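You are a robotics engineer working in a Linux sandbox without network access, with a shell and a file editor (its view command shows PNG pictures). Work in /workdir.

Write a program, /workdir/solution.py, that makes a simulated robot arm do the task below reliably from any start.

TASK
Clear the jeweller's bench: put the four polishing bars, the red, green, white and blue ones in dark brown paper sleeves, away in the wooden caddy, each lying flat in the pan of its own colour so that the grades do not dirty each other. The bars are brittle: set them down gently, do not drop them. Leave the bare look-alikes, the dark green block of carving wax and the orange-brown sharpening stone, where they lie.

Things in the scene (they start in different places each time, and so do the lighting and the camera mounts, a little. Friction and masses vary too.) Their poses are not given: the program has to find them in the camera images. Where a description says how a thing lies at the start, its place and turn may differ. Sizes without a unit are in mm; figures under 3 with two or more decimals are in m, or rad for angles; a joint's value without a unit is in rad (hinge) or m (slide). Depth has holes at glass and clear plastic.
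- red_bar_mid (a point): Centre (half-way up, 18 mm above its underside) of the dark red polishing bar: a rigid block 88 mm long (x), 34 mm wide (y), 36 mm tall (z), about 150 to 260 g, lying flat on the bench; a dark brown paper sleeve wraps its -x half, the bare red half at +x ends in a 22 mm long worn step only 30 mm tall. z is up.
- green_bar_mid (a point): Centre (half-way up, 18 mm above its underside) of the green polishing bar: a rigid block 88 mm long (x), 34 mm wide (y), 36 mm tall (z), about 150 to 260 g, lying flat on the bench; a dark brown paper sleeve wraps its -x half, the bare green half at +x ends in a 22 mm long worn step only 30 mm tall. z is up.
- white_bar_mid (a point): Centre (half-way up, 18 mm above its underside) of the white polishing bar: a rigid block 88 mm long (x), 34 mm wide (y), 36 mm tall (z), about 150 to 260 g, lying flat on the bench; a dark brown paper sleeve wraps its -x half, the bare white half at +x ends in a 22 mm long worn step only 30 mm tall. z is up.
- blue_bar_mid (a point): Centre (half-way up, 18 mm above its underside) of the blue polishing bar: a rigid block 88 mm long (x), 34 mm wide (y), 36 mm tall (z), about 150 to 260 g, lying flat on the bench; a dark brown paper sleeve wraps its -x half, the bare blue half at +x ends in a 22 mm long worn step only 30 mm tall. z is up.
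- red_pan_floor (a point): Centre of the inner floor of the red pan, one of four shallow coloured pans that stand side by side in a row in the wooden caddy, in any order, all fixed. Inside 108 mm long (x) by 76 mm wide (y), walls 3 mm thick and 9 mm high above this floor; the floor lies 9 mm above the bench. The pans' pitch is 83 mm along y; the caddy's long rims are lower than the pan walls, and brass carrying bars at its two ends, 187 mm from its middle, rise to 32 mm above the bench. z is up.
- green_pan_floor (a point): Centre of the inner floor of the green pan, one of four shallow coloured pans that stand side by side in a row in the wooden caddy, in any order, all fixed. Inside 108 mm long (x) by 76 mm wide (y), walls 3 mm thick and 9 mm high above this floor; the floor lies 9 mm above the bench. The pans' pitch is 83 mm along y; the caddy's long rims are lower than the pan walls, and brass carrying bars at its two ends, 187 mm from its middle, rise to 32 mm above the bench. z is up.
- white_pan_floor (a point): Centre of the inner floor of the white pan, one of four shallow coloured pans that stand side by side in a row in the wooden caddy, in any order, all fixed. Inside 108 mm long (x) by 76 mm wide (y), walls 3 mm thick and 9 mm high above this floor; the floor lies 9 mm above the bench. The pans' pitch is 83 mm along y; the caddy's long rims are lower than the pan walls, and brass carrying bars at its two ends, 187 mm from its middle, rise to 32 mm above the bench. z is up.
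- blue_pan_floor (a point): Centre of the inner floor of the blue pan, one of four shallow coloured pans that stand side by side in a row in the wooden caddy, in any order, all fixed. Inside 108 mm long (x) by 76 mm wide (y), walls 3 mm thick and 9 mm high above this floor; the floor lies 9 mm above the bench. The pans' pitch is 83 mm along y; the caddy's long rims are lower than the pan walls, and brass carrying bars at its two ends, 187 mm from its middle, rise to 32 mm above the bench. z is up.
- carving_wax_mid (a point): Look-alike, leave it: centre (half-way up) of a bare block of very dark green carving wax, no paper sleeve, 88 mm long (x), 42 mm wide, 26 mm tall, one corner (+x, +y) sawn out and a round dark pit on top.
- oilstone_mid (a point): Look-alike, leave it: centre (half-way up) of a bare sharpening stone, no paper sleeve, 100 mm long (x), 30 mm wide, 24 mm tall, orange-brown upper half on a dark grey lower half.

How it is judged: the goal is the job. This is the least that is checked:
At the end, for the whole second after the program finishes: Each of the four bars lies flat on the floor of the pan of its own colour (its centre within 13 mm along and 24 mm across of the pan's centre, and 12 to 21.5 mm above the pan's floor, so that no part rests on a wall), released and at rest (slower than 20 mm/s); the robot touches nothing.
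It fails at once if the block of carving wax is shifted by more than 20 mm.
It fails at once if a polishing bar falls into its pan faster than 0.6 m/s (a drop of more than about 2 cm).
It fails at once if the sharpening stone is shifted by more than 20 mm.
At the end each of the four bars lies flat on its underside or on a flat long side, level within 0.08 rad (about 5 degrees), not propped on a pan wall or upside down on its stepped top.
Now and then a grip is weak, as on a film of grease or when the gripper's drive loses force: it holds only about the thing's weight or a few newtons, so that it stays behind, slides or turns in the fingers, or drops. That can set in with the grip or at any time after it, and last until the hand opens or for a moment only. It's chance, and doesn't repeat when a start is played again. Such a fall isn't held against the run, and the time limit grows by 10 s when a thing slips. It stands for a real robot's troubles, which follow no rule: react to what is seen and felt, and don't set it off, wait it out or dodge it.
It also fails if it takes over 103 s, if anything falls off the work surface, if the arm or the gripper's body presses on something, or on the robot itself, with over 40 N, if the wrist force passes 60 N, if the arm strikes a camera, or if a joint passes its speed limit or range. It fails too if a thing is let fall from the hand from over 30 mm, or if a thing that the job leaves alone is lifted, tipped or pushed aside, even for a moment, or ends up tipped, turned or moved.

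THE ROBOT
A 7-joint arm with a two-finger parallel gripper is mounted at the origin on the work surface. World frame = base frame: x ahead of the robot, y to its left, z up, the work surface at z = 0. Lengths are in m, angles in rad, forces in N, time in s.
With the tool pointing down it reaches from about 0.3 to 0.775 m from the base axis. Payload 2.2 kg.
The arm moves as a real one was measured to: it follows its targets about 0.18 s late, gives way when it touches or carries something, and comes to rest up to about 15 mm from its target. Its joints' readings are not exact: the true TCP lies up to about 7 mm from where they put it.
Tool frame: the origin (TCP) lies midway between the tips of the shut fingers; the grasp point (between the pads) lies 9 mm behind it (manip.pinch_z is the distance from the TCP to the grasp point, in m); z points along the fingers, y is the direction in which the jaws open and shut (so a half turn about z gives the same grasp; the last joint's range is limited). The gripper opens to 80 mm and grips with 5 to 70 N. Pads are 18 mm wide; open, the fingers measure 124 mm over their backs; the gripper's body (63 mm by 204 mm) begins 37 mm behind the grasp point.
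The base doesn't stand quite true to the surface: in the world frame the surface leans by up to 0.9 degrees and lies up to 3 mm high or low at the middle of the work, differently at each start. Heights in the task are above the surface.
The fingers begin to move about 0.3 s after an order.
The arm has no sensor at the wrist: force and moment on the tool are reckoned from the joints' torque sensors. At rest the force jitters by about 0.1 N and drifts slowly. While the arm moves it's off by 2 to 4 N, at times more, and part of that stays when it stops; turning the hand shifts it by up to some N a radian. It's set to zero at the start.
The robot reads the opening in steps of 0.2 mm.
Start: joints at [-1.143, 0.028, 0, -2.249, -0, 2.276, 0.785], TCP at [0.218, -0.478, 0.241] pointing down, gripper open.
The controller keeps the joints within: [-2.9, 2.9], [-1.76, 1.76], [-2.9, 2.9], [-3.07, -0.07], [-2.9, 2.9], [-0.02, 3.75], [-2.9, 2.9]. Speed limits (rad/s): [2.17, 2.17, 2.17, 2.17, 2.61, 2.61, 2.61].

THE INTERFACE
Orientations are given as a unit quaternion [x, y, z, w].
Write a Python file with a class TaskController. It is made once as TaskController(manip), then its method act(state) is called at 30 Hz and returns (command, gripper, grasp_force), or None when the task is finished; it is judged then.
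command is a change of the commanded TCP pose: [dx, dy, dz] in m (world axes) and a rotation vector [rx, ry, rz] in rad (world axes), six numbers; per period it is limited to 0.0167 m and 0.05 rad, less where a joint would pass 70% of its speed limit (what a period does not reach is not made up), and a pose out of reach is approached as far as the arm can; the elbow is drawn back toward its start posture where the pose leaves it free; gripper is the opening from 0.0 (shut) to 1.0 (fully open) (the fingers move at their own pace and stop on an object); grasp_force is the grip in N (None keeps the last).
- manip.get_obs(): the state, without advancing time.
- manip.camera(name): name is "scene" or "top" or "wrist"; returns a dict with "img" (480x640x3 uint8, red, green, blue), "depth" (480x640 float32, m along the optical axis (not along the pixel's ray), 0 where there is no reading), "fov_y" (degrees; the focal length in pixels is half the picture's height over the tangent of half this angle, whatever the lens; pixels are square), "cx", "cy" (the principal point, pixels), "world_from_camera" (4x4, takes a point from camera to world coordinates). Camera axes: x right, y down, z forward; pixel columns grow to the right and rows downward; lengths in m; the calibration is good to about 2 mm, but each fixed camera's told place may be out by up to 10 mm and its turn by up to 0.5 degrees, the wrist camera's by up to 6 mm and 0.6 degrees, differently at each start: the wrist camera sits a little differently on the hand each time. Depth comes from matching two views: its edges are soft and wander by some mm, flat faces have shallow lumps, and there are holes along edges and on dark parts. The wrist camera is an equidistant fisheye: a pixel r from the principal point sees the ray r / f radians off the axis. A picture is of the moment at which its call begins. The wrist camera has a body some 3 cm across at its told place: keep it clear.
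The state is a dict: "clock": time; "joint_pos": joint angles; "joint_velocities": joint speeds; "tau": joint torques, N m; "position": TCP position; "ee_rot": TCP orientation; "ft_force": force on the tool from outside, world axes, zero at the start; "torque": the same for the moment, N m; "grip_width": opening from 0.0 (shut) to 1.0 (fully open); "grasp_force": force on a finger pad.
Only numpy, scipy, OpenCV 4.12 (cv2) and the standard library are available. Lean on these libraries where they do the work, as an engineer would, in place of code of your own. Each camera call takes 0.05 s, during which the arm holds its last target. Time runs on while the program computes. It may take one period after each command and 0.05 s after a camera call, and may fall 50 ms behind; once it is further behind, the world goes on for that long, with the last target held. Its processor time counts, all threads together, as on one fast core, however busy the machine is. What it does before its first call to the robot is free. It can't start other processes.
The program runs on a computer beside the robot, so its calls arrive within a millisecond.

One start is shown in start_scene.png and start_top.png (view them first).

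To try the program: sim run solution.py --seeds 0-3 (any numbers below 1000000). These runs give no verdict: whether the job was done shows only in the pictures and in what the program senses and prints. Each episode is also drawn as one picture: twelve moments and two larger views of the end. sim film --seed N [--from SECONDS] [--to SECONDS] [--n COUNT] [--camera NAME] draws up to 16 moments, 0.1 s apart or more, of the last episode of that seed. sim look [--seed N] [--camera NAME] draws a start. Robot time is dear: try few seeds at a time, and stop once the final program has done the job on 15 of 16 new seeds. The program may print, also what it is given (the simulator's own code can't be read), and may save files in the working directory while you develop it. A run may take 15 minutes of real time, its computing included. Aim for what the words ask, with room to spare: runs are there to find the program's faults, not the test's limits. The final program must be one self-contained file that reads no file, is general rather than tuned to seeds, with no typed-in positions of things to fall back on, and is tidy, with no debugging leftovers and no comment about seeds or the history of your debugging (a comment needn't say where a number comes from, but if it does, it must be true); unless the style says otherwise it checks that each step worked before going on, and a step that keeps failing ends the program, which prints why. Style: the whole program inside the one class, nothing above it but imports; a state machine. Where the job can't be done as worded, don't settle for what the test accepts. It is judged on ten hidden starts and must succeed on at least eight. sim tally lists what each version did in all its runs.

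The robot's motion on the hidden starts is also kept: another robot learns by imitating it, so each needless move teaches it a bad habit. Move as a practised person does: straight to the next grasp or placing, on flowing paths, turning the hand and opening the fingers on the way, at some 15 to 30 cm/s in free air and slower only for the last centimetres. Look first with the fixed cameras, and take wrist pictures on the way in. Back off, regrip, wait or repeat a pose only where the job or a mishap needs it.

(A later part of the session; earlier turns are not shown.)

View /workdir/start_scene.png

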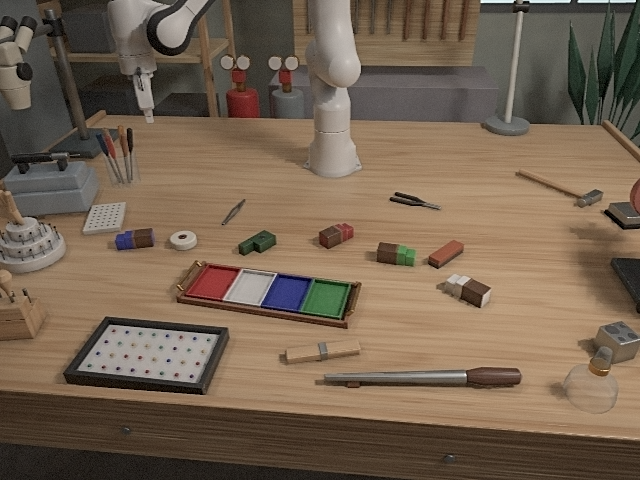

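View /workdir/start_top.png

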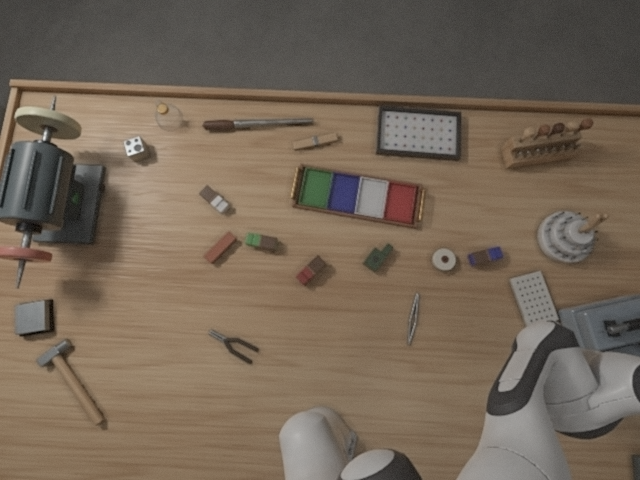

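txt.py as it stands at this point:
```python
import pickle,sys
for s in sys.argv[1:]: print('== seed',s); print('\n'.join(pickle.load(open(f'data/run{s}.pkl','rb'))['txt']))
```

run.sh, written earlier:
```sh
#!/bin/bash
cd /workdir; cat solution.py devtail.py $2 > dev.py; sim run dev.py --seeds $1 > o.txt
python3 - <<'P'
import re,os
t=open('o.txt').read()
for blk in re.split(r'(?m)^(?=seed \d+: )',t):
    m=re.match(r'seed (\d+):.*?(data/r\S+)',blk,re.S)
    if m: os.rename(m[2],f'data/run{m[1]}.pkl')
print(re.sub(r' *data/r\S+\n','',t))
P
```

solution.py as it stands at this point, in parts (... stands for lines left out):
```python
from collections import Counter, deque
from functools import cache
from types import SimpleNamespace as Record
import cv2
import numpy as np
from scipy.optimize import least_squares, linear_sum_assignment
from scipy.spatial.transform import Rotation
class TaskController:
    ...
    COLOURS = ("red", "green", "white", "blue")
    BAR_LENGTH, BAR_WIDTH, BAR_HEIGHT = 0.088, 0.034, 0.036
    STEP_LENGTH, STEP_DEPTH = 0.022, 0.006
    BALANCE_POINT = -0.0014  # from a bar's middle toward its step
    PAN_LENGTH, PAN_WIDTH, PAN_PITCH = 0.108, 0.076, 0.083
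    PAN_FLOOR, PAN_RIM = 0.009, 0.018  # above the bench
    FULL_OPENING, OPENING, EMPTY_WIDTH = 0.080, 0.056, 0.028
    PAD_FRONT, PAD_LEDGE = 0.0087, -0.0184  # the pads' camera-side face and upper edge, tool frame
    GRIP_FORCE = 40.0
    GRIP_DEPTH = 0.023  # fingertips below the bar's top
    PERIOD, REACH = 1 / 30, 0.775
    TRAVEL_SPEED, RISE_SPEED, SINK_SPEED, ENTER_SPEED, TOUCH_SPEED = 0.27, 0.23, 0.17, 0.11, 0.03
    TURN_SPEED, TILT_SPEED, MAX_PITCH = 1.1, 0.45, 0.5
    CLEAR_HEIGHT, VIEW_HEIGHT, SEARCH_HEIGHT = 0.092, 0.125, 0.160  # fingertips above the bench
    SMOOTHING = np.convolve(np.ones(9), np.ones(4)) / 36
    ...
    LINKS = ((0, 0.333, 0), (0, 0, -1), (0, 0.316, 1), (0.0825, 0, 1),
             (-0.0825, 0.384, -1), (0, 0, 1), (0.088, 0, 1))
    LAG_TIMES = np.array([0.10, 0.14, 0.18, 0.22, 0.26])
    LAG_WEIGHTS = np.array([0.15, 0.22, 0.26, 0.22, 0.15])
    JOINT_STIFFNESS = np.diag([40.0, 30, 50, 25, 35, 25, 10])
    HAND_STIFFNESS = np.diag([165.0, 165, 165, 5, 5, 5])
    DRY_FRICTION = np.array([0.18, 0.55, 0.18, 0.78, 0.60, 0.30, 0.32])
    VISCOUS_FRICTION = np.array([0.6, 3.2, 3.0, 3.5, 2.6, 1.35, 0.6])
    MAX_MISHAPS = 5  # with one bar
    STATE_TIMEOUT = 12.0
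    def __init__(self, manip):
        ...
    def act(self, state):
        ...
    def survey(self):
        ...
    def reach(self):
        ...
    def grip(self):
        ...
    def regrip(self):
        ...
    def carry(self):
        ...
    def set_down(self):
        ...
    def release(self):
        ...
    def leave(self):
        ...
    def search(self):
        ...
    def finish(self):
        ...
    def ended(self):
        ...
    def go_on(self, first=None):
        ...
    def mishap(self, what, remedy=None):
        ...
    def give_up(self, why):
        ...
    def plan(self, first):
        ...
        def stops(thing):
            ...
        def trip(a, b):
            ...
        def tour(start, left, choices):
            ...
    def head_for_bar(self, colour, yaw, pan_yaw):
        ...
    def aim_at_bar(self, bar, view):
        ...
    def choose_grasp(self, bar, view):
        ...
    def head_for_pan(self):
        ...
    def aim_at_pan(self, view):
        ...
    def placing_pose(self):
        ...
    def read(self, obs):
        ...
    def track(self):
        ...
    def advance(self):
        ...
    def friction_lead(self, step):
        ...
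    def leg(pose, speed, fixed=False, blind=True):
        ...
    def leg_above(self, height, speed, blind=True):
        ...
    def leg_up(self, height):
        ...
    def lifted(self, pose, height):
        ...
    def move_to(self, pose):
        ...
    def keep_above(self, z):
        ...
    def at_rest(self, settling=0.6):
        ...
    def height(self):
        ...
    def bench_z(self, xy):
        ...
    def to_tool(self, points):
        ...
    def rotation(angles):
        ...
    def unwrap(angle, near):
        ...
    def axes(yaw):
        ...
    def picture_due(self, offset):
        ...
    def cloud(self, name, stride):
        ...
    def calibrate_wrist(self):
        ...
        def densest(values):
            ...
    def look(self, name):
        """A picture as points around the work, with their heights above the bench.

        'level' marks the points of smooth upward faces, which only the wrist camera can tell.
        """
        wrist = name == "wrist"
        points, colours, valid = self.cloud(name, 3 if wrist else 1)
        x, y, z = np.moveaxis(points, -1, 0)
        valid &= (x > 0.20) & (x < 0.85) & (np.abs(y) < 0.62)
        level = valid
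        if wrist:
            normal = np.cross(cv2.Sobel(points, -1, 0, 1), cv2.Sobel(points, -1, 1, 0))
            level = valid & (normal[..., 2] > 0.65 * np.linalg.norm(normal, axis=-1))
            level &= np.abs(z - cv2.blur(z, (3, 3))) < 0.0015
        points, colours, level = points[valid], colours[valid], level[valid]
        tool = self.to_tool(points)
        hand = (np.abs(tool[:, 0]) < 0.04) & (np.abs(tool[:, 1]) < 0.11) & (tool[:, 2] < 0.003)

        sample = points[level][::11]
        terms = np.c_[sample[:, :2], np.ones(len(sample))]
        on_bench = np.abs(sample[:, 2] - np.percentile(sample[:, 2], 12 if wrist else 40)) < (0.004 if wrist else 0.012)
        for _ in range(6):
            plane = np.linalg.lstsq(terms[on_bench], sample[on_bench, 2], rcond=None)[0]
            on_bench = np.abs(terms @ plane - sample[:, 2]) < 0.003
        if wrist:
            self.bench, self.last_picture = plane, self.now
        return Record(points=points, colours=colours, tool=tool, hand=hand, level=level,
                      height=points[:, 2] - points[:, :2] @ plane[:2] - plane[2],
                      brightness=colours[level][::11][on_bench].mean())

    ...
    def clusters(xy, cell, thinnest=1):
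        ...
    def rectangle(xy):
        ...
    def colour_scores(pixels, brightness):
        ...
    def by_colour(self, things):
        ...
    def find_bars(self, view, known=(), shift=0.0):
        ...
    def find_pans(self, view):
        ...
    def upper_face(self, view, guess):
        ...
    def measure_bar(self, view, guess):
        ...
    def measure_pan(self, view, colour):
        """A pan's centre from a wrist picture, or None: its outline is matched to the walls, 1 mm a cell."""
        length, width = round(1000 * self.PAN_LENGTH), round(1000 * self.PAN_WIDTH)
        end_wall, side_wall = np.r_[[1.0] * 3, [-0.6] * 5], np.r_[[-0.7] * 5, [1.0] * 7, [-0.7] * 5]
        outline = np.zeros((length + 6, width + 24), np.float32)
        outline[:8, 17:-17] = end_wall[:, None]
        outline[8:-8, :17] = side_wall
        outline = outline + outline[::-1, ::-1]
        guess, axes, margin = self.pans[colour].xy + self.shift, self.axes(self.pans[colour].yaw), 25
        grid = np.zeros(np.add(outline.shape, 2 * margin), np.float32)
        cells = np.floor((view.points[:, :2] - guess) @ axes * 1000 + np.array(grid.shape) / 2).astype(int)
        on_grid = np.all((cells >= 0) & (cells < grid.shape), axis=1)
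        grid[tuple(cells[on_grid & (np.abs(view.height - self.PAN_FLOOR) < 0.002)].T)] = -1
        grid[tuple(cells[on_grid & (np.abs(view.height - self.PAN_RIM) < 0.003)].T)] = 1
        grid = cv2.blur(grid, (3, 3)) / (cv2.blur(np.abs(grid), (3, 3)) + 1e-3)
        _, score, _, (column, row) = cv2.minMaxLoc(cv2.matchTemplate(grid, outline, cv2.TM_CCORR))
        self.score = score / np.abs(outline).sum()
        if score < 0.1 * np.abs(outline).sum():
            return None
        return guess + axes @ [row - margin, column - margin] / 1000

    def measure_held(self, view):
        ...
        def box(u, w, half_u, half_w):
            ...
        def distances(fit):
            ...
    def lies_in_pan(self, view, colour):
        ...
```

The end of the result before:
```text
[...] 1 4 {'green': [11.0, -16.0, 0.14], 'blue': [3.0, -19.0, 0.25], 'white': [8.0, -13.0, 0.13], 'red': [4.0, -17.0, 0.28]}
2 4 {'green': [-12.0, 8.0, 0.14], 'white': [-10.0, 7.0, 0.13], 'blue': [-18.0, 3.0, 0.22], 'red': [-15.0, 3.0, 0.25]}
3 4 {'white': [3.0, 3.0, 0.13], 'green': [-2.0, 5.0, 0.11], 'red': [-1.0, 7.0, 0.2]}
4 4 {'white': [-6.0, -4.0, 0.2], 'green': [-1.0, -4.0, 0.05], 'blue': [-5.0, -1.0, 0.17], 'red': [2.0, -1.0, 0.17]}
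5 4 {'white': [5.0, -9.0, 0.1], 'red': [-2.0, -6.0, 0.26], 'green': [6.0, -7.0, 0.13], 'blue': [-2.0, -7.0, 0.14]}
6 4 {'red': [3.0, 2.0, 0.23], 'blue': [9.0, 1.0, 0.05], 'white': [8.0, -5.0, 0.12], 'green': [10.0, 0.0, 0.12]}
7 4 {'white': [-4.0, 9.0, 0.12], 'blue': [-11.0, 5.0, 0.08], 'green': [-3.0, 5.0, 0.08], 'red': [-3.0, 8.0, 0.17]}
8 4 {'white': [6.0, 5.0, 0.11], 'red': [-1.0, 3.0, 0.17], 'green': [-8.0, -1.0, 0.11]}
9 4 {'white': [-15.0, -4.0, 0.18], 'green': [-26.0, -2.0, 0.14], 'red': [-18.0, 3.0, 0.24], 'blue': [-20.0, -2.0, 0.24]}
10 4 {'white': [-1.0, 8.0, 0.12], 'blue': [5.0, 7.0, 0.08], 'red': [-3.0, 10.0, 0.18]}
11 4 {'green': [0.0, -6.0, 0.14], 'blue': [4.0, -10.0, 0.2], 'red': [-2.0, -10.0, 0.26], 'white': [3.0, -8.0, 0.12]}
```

```bash
cd /workdir; python3 - <<'E'
s=open('solution.py').read()
def rep(a,b):
    global s
    assert a in s,a
    s=s.replace(a,b)
rep("        self.score = score / np.abs(outline).sum()\n        if score < 0.1 *","        if score < 0.24 *")
rep("""        on_bench = np.abs(sample[:, 2] - np.percentile(sample[:, 2], 12 if wrist else 40)) < (0.004 if wrist else 0.012)
""","""        rank, band = (12, 0.004) if wrist else (40, 0.012)  # the caddy can fill most of a wrist picture
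        on_bench = np.abs(sample[:, 2] - np.percentile(sample[:, 2], rank)) < band
""")
open('solution.py','w').write(s)
E
cat > inj_mix.py <<'E'

_T=TaskController
class TaskController(_T):
    def placing_pose(s):
        p=Base.placing_pose(s); k=len(s.placed)
        if not s.mishaps[s.colour]:
            if k==1: p[0]+=.02      # onto the pan's end wall
            if k==2: p[1]+=.036; p[2]+=.009   # released on the side wall
        return p
    def head_for_bar(s,*a):
        if len(s.placed)==3 and not s.mishaps[a[0]]: s.bars[a[0]].xy=s.bars[a[0]].xy+[.07,.03]   # not where it was seen
        Base.head_for_bar(s,*a)
    def inject(s,r):
        if r is None: return r
        if len(s.placed)==0 and not s.mishaps[s.colour]: return r[0],r[1],5.   # weak close
        return r
E
./run.sh 27 inj_piv.py; python3 txt.py 27 | grep -v "measure_pan\|choose\|measure_bar" | cut -c1-140;  ./run.sh 28 inj_mix.py; python3 txt.py 28 | grep -v "measure_pan\|choose\|measure_held" | cut -c1-140
```

```text
seed 27: ran (32.15 s)
  peaks (forces smoothed over 0.04 s; joint_speed as a share of its limit): {'wrist_N': 5.54, 'joint_speed': 0.47}
  printed:
    4.2 s: the white bar slipped out.
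    All four bars lie in their pans.
seed 27 drawn, picture: /workdir/pics/film_30_27.png
1 run

== seed 27
0.00 survey->reach white err [-257.0 -413.5 228.3 0.0 -1.7 -838.0] w=80.0 F=0.0 df=0.0 up=0.0
3.07 reach->grip white err [-2.1 -2.0 14.7 6.8 3.7 -2.8] w=56.0 F=0.0 df=-1.3 up=-0.8
3.67 grip->carry white err [-0.7 0.4 -0.6 -3.0 2.2 6.1] w=33.7 F=39.7 df=0.1 up=-0.6
4.17 carry->search white err [-182.5 -98.3 17.8 -6.2 4.3 -313.5] w=26.7 F=0.0 df=0.6 up=-1.6
   4.90 lies_in_pan False (0 ms)
4.90 search->reach white err [5.2 5.3 -4.4 -2.9 -2.8 0.9] w=39.3 F=0.0 df=3.8 up=1.6
6.22 reach->grip white err [-0.2 0.5 15.2 8.9 4.1 -0.1] w=56.0 F=0.0 df=0.6 up=0.8
6.82 grip->carry white err [0.9 0.5 1.1 5.0 4.2 1.5] w=33.5 F=40.0 df=-0.8 up=1.1
   7.48 measure_held centre=[-7.2 0.0 -4.0] pitch=-0.028 step=-1 height=0.036 (7 ms)
   8.03 measure_held centre=[-7.2 0.0 -3.9] pitch=-0.029 step=-1 height=0.036 (4 ms)
   8.38 measure_held centre=[-7.2 0.0 -3.9] pitch=-0.028 step=-1 height=0.036 (4 ms)
8.70 carry->set_down white err [-3.9 2.8 28.6 6.6 -1.1 -10.9] w=33.5 F=40.0 df=0.0 up=-2.0
9.10 set_down->release white err [-2.6 -0.5 1.4 -0.2 1.2 -13.6] w=33.5 F=40.0 df=1.0 up=-2.0
9.50 release->leave blue err [0.3 -0.2 2.5 -6.8 -3.7 -10.2] w=39.8 F=0.0 df=3.9 up=2.5
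   10.10 lies_in_pan True (4 ms)
10.10 leave->reach blue err [156.4 -209.5 66.5 -3.9 -6.4 185.6] w=56.0 F=0.0 df=0.3 up=1.9
11.88 reach->grip blue err [0.3 -4.7 16.6 6.7 6.7 13.3] w=56.0 F=0.0 df=-0.6 up=-0.6
12.48 grip->carry blue err [0.9 -0.6 -0.9 2.7 4.9 3.6] w=33.7 F=39.8 df=-0.5 up=-0.9
   13.12 measure_held centre=[27.4 0.0 -4.2] pitch=0.043 step=1 height=0.036 (24 ms)
   14.70 measure_held centre=[27.3 0.0 -4.2] pitch=0.042 step=1 height=0.036 (4 ms)
   15.05 measure_held centre=[27.3 0.0 -4.1] pitch=0.042 step=1 height=0.036 (8 ms)
15.40 carry->set_down blue err [-0.5 -0.7 29.6 -2.1 4.4 -2.1] w=33.5 F=40.0 df=0.0 up=-1.7
15.80 set_down->release blue err [-0.7 2.4 1.4 1.2 5.2 0.2] w=33.5 F=40.0 df=2.3 up=-2.2
16.20 release->leave green err [1.0 0.5 2.3 3.6 -0.7 -3.6] w=39.8 F=0.0 df=1.5 up=2.3
   16.80 lies_in_pan True (8 ms)
16.80 leave->reach green err [148.4 -28.4 63.9 4.2 -46.4 -741.7] w=56.0 F=0.0 df=1.4 up=1.3
18.25 reach->grip green err [0.1 1.6 16.0 9.5 -5.5 4.4] w=56.0 F=0.0 df=0.5 up=-1.2
18.82 grip->carry green err [0.4 0.5 -1.3 8.8 -2.6 4.1] w=33.9 F=25.4 df=1.7 up=-1.3
   19.48 measure_held centre=[-28.0 0.0 -6.6] pitch=-0.013 step=-1 height=0.036 (8 ms)
   19.97 measure_held centre=[-28.0 0.0 -6.4] pitch=-0.014 step=-1 height=0.036 (4 ms)
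   20.32 measure_held centre=[-27.9 0.0 -6.4] pitch=-0.015 step=-1 height=0.036 (4 ms)
20.63 carry->set_down green err [-1.4 4.6 28.4 -4.5 -1.0 17.7] w=33.7 F=5.0 df=0.0 up=-0.6
21.20 set_down->release green err [-1.1 -0.6 2.3 -6.5 2.0 11.7] w=33.7 F=5.0 df=1.6 up=4.1
21.60 release->leave red err [-0.5 -1.1 3.3 -6.7 0.6 11.2] w=39.8 F=0.0 df=-0.2 up=3.3
   22.20 lies_in_pan True (4 ms)
22.20 leave->reach red err [212.2 -579.3 72.8 -2.6 -3.2 -2060.1] w=56.0 F=0.0 df=-1.8 up=1.7
25.25 reach->grip red err [3.7 -5.2 15.3 -1.1 6.9 -8.4] w=56.0 F=0.0 df=-0.5 up=-0.4
25.82 grip->carry red err [0.3 0.0 -1.7 -3.0 16.9 -9.9] w=33.9 F=25.8 df=-0.4 up=-1.7
   26.45 measure_held centre=[22.0 0.0 -7.0] pitch=-0.018 step=-1 height=0.036 (8 ms)
   28.20 measure_held centre=[22.3 0.0 -7.0] pitch=-0.019 step=-1 height=0.036 (8 ms)
   28.52 measure_held centre=[22.2 0.0 -7.0] pitch=-0.019 step=-1 height=0.036 (4 ms)
28.87 carry->set_down red err [-1.1 -0.2 27.6 4.1 -13.9 -19.3] w=33.7 F=5.0 df=0.0 up=-1.6
29.43 set_down->release red err [0.1 1.8 1.5 1.8 -9.5 -22.6] w=33.7 F=5.0 df=5.4 up=3.3
29.83 release->leave red err [0.7 0.8 3.1 1.7 -7.5 -18.2] w=39.8 F=0.0 df=2.8 up=3.1
   30.47 lies_in_pan True (4 ms)
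30.47 leave->finish red err [5.0 0.4 -14.5 -10.3 -2.8 4.9] w=56.0 F=0.0 df=1.2 up=2.7
30.75 finish->ended red err [2.3 0.7 7.4 -11.2 -0.3 8.5] w=56.0 F=0.0 df=0.8 up=4.9
seed 28: ran (46.76 s, 0.21 s of it while the program computed)
  peaks (forces smoothed over 0.04 s; joint_speed as a share of its limit): {'wrist_N': 10.04, 'joint_speed': 0.58}
  printed:
    3.6 s: the red bar is held too weakly.
    13.8 s: the white bar touched down too early.
    15.4 s: the white bar touched down too early.
    24.3 s: the blue bar does not lie well in its pan.
    27.6 s: the blue bar is jammed askew in the fingers.
    30.9 s: the blue bar is jammed askew in the fingers.
    38.2 s: the green bar is not where it was seen.
    All four bars lie in their pans.
seed 28 drawn, picture: /workdir/pics/film_31_28.png
1 run

== seed 28
0.00 survey->reach red err [-146.5 -248.9 228.5 0.0 -1.7 195.1] w=80.0 F=0.0 df=0.0 up=0.0
   1.40 measure_bar None (4 ms)
   1.65 measure_bar centre=[370.2 -248.6 22.4] axis=[253.1 -966.9 32.5] up=[-16.3 29.4 999.4] step=-1 height=0.036 upside_down=False (4 ms)
   2.10 measure_bar centre=[371.0 -246.0 22.7] axis=[248.7 -968.2 28.5] up=[-17.1 25.0 999.5] step=-1 height=0.036 upside_down=False (4 ms)
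2.52 reach->grip red err [-1.0 -4.4 16.5 3.3 4.7 -3.2] w=56.0 F=0.0 df=0.0 up=1.1
3.65 grip->regrip red err [0.2 0.5 -0.3 -3.9 1.1 7.1] w=33.9 F=5.0 df=2.2 up=-0.3
4.08 regrip->grip red err [0.3 0.1 -0.3 -5.8 -1.1 6.1] w=41.9 F=0.0 df=-0.9 up=-0.3
4.55 grip->carry red err [0.4 0.3 -0.4 -6.6 -1.4 -0.9] w=33.7 F=39.8 df=0.8 up=-0.4
7.10 carry->set_down red err [-2.8 3.7 26.9 8.9 4.3 -21.0] w=33.7 F=39.8 df=0.0 up=-2.3
7.47 set_down->release red err [-2.1 -1.4 1.4 0.3 3.0 -19.0] w=33.7 F=39.8 df=-1.2 up=-2.8
7.87 release->leave white err [1.0 -1.3 2.5 -13.0 -7.6 -3.4] w=39.8 F=0.0 df=1.6 up=2.5
   8.47 measure_bar centre=[597.6 76.4 34.3] axis=[992.2 -118.4 37.9] up=[-36.6 13.5 999.2] step=-1 height=0.036 upside_down=False (4 ms)
   8.47 lies_in_pan True (4 ms)
8.47 leave->reach white err [46.8 375.2 58.3 -2.9 -3.6 -275.8] w=56.0 F=0.0 df=-0.2 up=1.9
   9.72 measure_bar centre=[554.1 -301.0 26.2] axis=[-990.4 -135.2 -30.0] up=[-32.7 17.9 999.3] step=1 height=0.036 upside_down=False (4 ms)
   10.10 measure_bar centre=[550.3 -302.4 25.1] axis=[987.2 157.4 26.8] up=[-30.2 19.1 999.4] step=-1 height=0.036 upside_down=False (4 ms)
10.65 reach->grip white err [1.8 2.5 15.9 3.1 1.5 -4.4] w=56.0 F=0.0 df=-0.2 up=-0.6
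11.25 grip->carry white err [0.9 1.6 0.4 3.1 1.6 11.7] w=33.7 F=39.7 df=0.3 up=0.4
13.47 carry->set_down white err [-0.8 2.0 28.7 6.0 0.1 4.5] w=33.7 F=32.1 df=0.0 up=-1.0
13.83 set_down->carry white err [0.9 -1.1 8.0 4.8 -1.7 -0.3] w=33.5 F=40.0 df=2.7 up=4.1
15.22 carry->set_down white err [-2.9 -1.0 25.4 -15.0 -4.9 -1.9] w=33.5 F=40.0 df=0.0 up=-3.1
15.38 set_down->carry white err [-2.4 -0.8 8.4 -14.2 -3.2 -2.1] w=33.5 F=40.0 df=5.8 up=-4.3
16.53 carry->set_down white err [11.0 -0.3 29.7 -7.0 -2.6 -2.5] w=33.5 F=40.0 df=0.0 up=-1.3
16.80 set_down->release white err [-1.0 0.2 1.8 -7.3 5.2 -3.0] w=33.5 F=40.0 df=3.4 up=-7.6
17.20 release->leave blue err [0.5 0.1 3.1 -6.5 -1.9 -2.9] w=39.8 F=0.0 df=1.7 up=2.7
   17.80 measure_bar centre=[585.0 -5.3 34.0] axis=[990.2 -134.1 38.5] up=[-36.0 21.4 999.1] step=-1 height=0.036 upside_down=False (8 ms)
   17.80 lies_in_pan True (8 ms)
17.80 leave->reach blue err [223.2 -356.8 73.2 -0.8 171.3 -1158.4] w=56.0 F=0.0 df=2.2 up=0.7
   19.18 measure_bar centre=[371.3 367.2 22.8] axis=[427.7 903.8 13.2] up=[-29.5 -0.6 999.6] step=1 height=0.036 upside_down=False (4 ms)
   19.67 measure_bar centre=[370.0 369.9 23.6] axis=[-457.3 -889.2 -16.4] up=[-27.1 -4.5 999.6] step=-1 height=0.036 upside_down=False (4 ms
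20.15 reach->grip blue err [2.1 -3.5 16.8 10.3 1.1 14.3] w=56.0 F=0.0 df=0.8 up=-0.7
20.75 grip->carry blue err [1.0 -1.1 -1.2 -0.6 5.4 19.6] w=33.7 F=39.8 df=0.8 up=-1.2
23.00 carry->set_down blue err [-1.7 -2.0 27.2 -9.0 -1.3 17.0] w=33.7 F=39.8 df=0.0 up=-2.5
23.37 set_down->release blue err [-2.0 0.1 1.6 -5.1 2.4 18.3] w=33.7 F=39.8 df=-0.2 up=-2.6
23.77 release->leave green err [0.3 0.3 1.6 4.3 2.2 13.6] w=39.8 F=0.1 df=1.6 up=1.6
   24.33 measure_bar centre=[607.9 187.1 41.6] axis=[-993.5 109.9 -30.5] up=[-79.6 -476.1 875.8] step=-1 height=0.036 upside_down=False (4 m
   24.33 lies_in_pan False (4 ms)
24.33 leave->search blue err [68.0 -239.9 64.8 -0.3 -1.3 -1085.5] w=56.0 F=0.0 df=-0.0 up=0.9
   25.18 measure_bar centre=[609.9 186.9 40.8] axis=[-988.6 149.4 -18.1] up=[-73.7 -376.0 923.7] step=-1 height=0.036 upside_down=False (4 m
   25.18 lies_in_pan False (4 ms)
25.18 search->reach blue err [-0.8 -0.8 -2.3 0.0 -2.6 -16.7] w=56.0 F=0.0 df=0.9 up=1.6
   25.43 measure_bar centre=[610.4 186.9 41.0] axis=[-988.4 150.0 -24.1] up=[-78.8 -370.4 925.5] step=-1 height=0.036 upside_down=False (4 m
   25.68 measure_bar centre=[610.0 186.7 40.8] axis=[-987.4 156.9 -18.4] up=[-76.9 -375.5 923.6] step=-1 height=0.036 upside_down=False (4 m
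26.47 reach->grip blue err [-1.3 -1.4 14.9 -1.6 0.9 8.5] w=67.2 F=0.0 df=0.4 up=0.2
27.57 grip->search blue err [0.9 -0.5 1.8 -1.7 -0.2 9.3] w=40.0 F=36.2 df=-1.3 up=1.8
   28.53 measure_bar centre=[609.2 185.9 40.5] axis=[988.1 -152.1 22.0] up=[-77.3 -367.8 926.7] step=1 height=0.036 upside_down=False (0 ms)
   28.53 lies_in_pan False (0 ms)
28.53 search->reach blue err [1.8 3.1 3.4 6.1 -4.7 -4.3] w=48.0 F=0.0 df=0.7 up=6.7
   28.78 measure_bar centre=[609.8 185.8 40.6] axis=[988.5 -149.1 23.4] up=[-76.7 -362.9 928.7] step=1 height=0.036 upside_down=False (8 ms)
   29.03 measure_bar centre=[609.1 186.0 40.4] axis=[986.6 -162.4 13.5] up=[-73.7 -370.4 926.0] step=1 height=0.036 upside_down=False (4 ms)
29.75 reach->grip blue err [-2.4 -1.1 14.8 -4.1 -0.4 1.3] w=67.2 F=0.0 df=0.7 up=-0.0
30.85 grip->search blue err [1.1 -0.1 1.6 -2.2 -0.1 0.5] w=40.3 F=36.1 df=-1.7 up=1.6
   31.82 measure_bar centre=[609.7 185.3 40.3] axis=[-991.0 130.8 -29.2] up=[-75.8 -367.5 926.9] step=-1 height=0.036 upside_down=False (0 m
   31.82 lies_in_pan False (0 ms)
31.82 search->reach blue err [2.0 2.5 3.1 6.9 -4.3 2.6] w=48.0 F=0.0 df=1.3 up=6.6
   32.07 measure_bar centre=[609.9 185.4 40.5] axis=[990.6 -134.1 27.3] up=[-75.2 -366.3 927.5] step=1 height=0.036 upside_down=False (4 ms)
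   32.32 measure_bar centre=[609.5 185.8 40.3] axis=[-989.5 142.6 -22.6] up=[-73.8 -364.8 928.2] step=-1 height=0.036 upside_down=False (4 m
33.03 reach->grip blue err [-2.0 -1.1 15.0 -4.4 -0.6 0.9] w=66.9 F=0.0 df=1.3 up=0.1
33.83 grip->carry blue err [1.5 -0.3 1.7 -4.0 -1.7 0.7] w=34.7 F=38.6 df=0.5 up=1.7
34.93 carry->set_down blue err [-0.7 -2.8 29.3 -2.0 3.0 -6.2] w=34.4 F=38.4 df=0.0 up=-1.7
35.23 set_down->release blue err [-4.8 -0.4 1.7 -0.7 7.0 -2.0] w=34.4 F=38.2 df=1.3 up=-5.0
35.60 release->leave green err [-1.8 0.5 3.1 1.2 2.4 -1.9] w=37.6 F=0.0 df=0.2 up=2.8
   36.23 measure_bar centre=[606.1 161.5 34.8] axis=[-990.9 132.3 -26.0] up=[-24.9 9.6 999.6] step=-1 height=0.036 upside_down=False (4 ms)
   36.23 lies_in_pan True (4 ms)
36.23 leave->reach green err [1.9 -304.5 68.7 2.9 -0.3 -1068.4] w=56.0 F=0.0 df=0.7 up=1.5
   37.18 measure_bar None (0 ms)
   37.43 measure_bar None (4 ms)
   37.68 measure_bar None (4 ms)
   37.93 measure_bar None (4 ms)
   38.18 measure_bar None (4 ms)
38.18 reach->search green err [0.8 -2.0 43.6 -2.5 0.4 4.5] w=56.0 F=0.0 df=-0.1 up=-0.6
39.10 search->reach green err [1.3 -0.1 2.9 5.4 -6.0 -4.1] w=56.0 F=0.0 df=0.4 up=7.0
   39.95 measure_bar centre=[479.5 422.7 23.4] axis=[534.6 845.1 5.2] up=[-29.5 12.5 999.5] step=1 height=0.036 upside_down=False (0 ms)
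   40.20 measure_bar centre=[476.1 423.2 24.8] axis=[-571.8 -820.3 -10.4] up=[-27.6 6.5 999.6] step=-1 height=0.036 upside_down=False (4 ms)
40.82 reach->grip green err [-0.1 -5.5 14.8 1.2 6.9 14.7] w=56.0 F=0.0 df=0.3 up=-0.5
41.42 grip->carry green err [0.5 -2.4 -1.0 -4.0 7.2 5.2] w=33.7 F=39.9 df=-1.3 up=-1.0
43.53 carry->set_down green err [1.1 -1.7 29.1 -8.4 -1.0 16.6] w=33.5 F=39.8 df=0.0 up=-2.4
43.90 set_down->release green err [-1.7 1.2 1.1 -2.1 4.6 18.7] w=33.5 F=39.8 df=-0.7 up=-3.7
44.30 release->leave green err [0.6 1.6 2.4 11.1 5.3 10.8] w=39.8 F=0.0 df=2.2 up=2.4
   44.93 measure_bar centre=[620.2 242.5 35.4] axis=[-995.2 95.1 -22.0] up=[-21.1 10.5 999.7] step=-1 height=0.036 upside_down=False (4 ms)
   44.93 lies_in_pan True (4 ms)
44.93 leave->finish green err [4.4 3.5 -14.2 2.0 -2.4 -13.6] w=56.0 F=0.0 df=1.0 up=2.6
45.22 finish->ended green err [1.6 2.2 7.3 1.2 -4.8 -12.7] w=56.0 F=0.0 df=3.1 up=4.8
```

```bash
cd /workdir; python3 txt.py 28 | awk '{t=$1+0} (t>11 && t<17.3)' | cut -c1-150; python3 plot.py 28 11 18; python3 txt.py 27 | awk '{t=$1+0} (t>4 && t<7)' | cut -c1-150
```

View /workdir/d.png

```text
11.25 grip->carry white err [0.9 1.6 0.4 3.1 1.6 11.7] w=33.7 F=39.7 df=0.3 up=0.4
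   11.92 measure_held centre=[-5.0 0.0 -4.6] pitch=-0.023 step=-1 height=0.036 (8 ms)
   12.83 measure_pan [580.6 -4.2] (8 ms)
   12.83 measure_held centre=[-5.0 0.0 -4.2] pitch=-0.024 step=-1 height=0.036 (4 ms)
   13.15 measure_pan [580.6 -4.2] (12 ms)
   13.15 measure_held centre=[-5.0 0.0 -4.2] pitch=-0.024 step=-1 height=0.036 (4 ms)
13.47 carry->set_down white err [-0.8 2.0 28.7 6.0 0.1 4.5] w=33.7 F=32.1 df=0.0 up=-1.0
   13.83 measure_pan [595.7 -4.2] (12 ms)
   13.83 measure_held centre=[-4.6 0.0 -2.9] pitch=-0.143 step=-1 height=0.036 (12 ms)
13.83 set_down->carry white err [0.9 -1.1 8.0 4.8 -1.7 -0.3] w=33.5 F=40.0 df=2.7 up=4.1
   14.08 measure_pan [595.7 -4.2] (8 ms)
   14.08 measure_held centre=[-4.6 0.0 -2.9] pitch=-0.142 step=-1 height=0.036 (4 ms)
   14.50 measure_pan [596.6 -5.3] (8 ms)
   14.50 measure_held centre=[-4.6 0.0 -2.9] pitch=-0.141 step=-1 height=0.036 (4 ms)
15.22 carry->set_down white err [-2.9 -1.0 25.4 -15.0 -4.9 -1.9] w=33.5 F=40.0 df=0.0 up=-3.1
   15.38 measure_pan [596.6 -5.3] (8 ms)
   15.38 measure_held centre=[-4.2 0.0 -2.9] pitch=-0.190 step=-1 height=0.036 (8 ms)
15.38 set_down->carry white err [-2.4 -0.8 8.4 -14.2 -3.2 -2.1] w=33.5 F=40.0 df=5.8 up=-4.3
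   15.63 measure_pan [597.6 -5.4] (12 ms)
   15.63 measure_held centre=[-4.3 0.0 -2.9] pitch=-0.178 step=-1 height=0.036 (4 ms)
   16.05 measure_pan [580.6 -4.2] (8 ms)
   16.05 measure_held centre=[-4.3 0.0 -2.9] pitch=-0.178 step=-1 height=0.036 (4 ms)
16.53 carry->set_down white err [11.0 -0.3 29.7 -7.0 -2.6 -2.5] w=33.5 F=40.0 df=0.0 up=-1.3
16.80 set_down->release white err [-1.0 0.2 1.8 -7.3 5.2 -3.0] w=33.5 F=40.0 df=3.4 up=-7.6
17.20 release->leave blue err [0.5 0.1 3.1 -6.5 -1.9 -2.9] w=39.8 F=0.0 df=1.7 up=2.7
4.17 carry->search white err [-182.5 -98.3 17.8 -6.2 4.3 -313.5] w=26.7 F=0.0 df=0.6 up=-1.6
   4.90 measure_bar centre=[473.6 -68.5 22.2] axis=[939.2 -341.9 31.6] up=[-29.5 11.4 999.5] step=-1 height=0.036 upside_down=False (0 ms)
   4.90 lies_in_pan False (0 ms)
4.90 search->reach white err [5.2 5.3 -4.4 -2.9 -2.8 0.9] w=39.3 F=0.0 df=3.8 up=1.6
   5.15 measure_bar centre=[474.2 -68.7 22.3] axis=[933.7 -356.7 30.1] up=[-28.3 10.5 999.5] step=-1 height=0.036 upside_down=False (0 ms)
   5.15 choose_grasp [1.4 23.0 56.0] (4 ms)
   5.50 measure_bar centre=[473.8 -66.8 22.4] axis=[-932.6 359.9 -28.3] up=[-27.0 8.7 999.6] step=1 height=0.036 upside_down=False (4 ms)
   5.50 choose_grasp [1.4 23.0 56.0] (0 ms)
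6.22 reach->grip white err [-0.2 0.5 15.2 8.9 4.1 -0.1] w=56.0 F=0.0 df=0.6 up=0.8
6.82 grip->carry white err [0.9 0.5 1.1 5.0 4.2 1.5] w=33.5 F=40.0 df=-0.8 up=1.1
```

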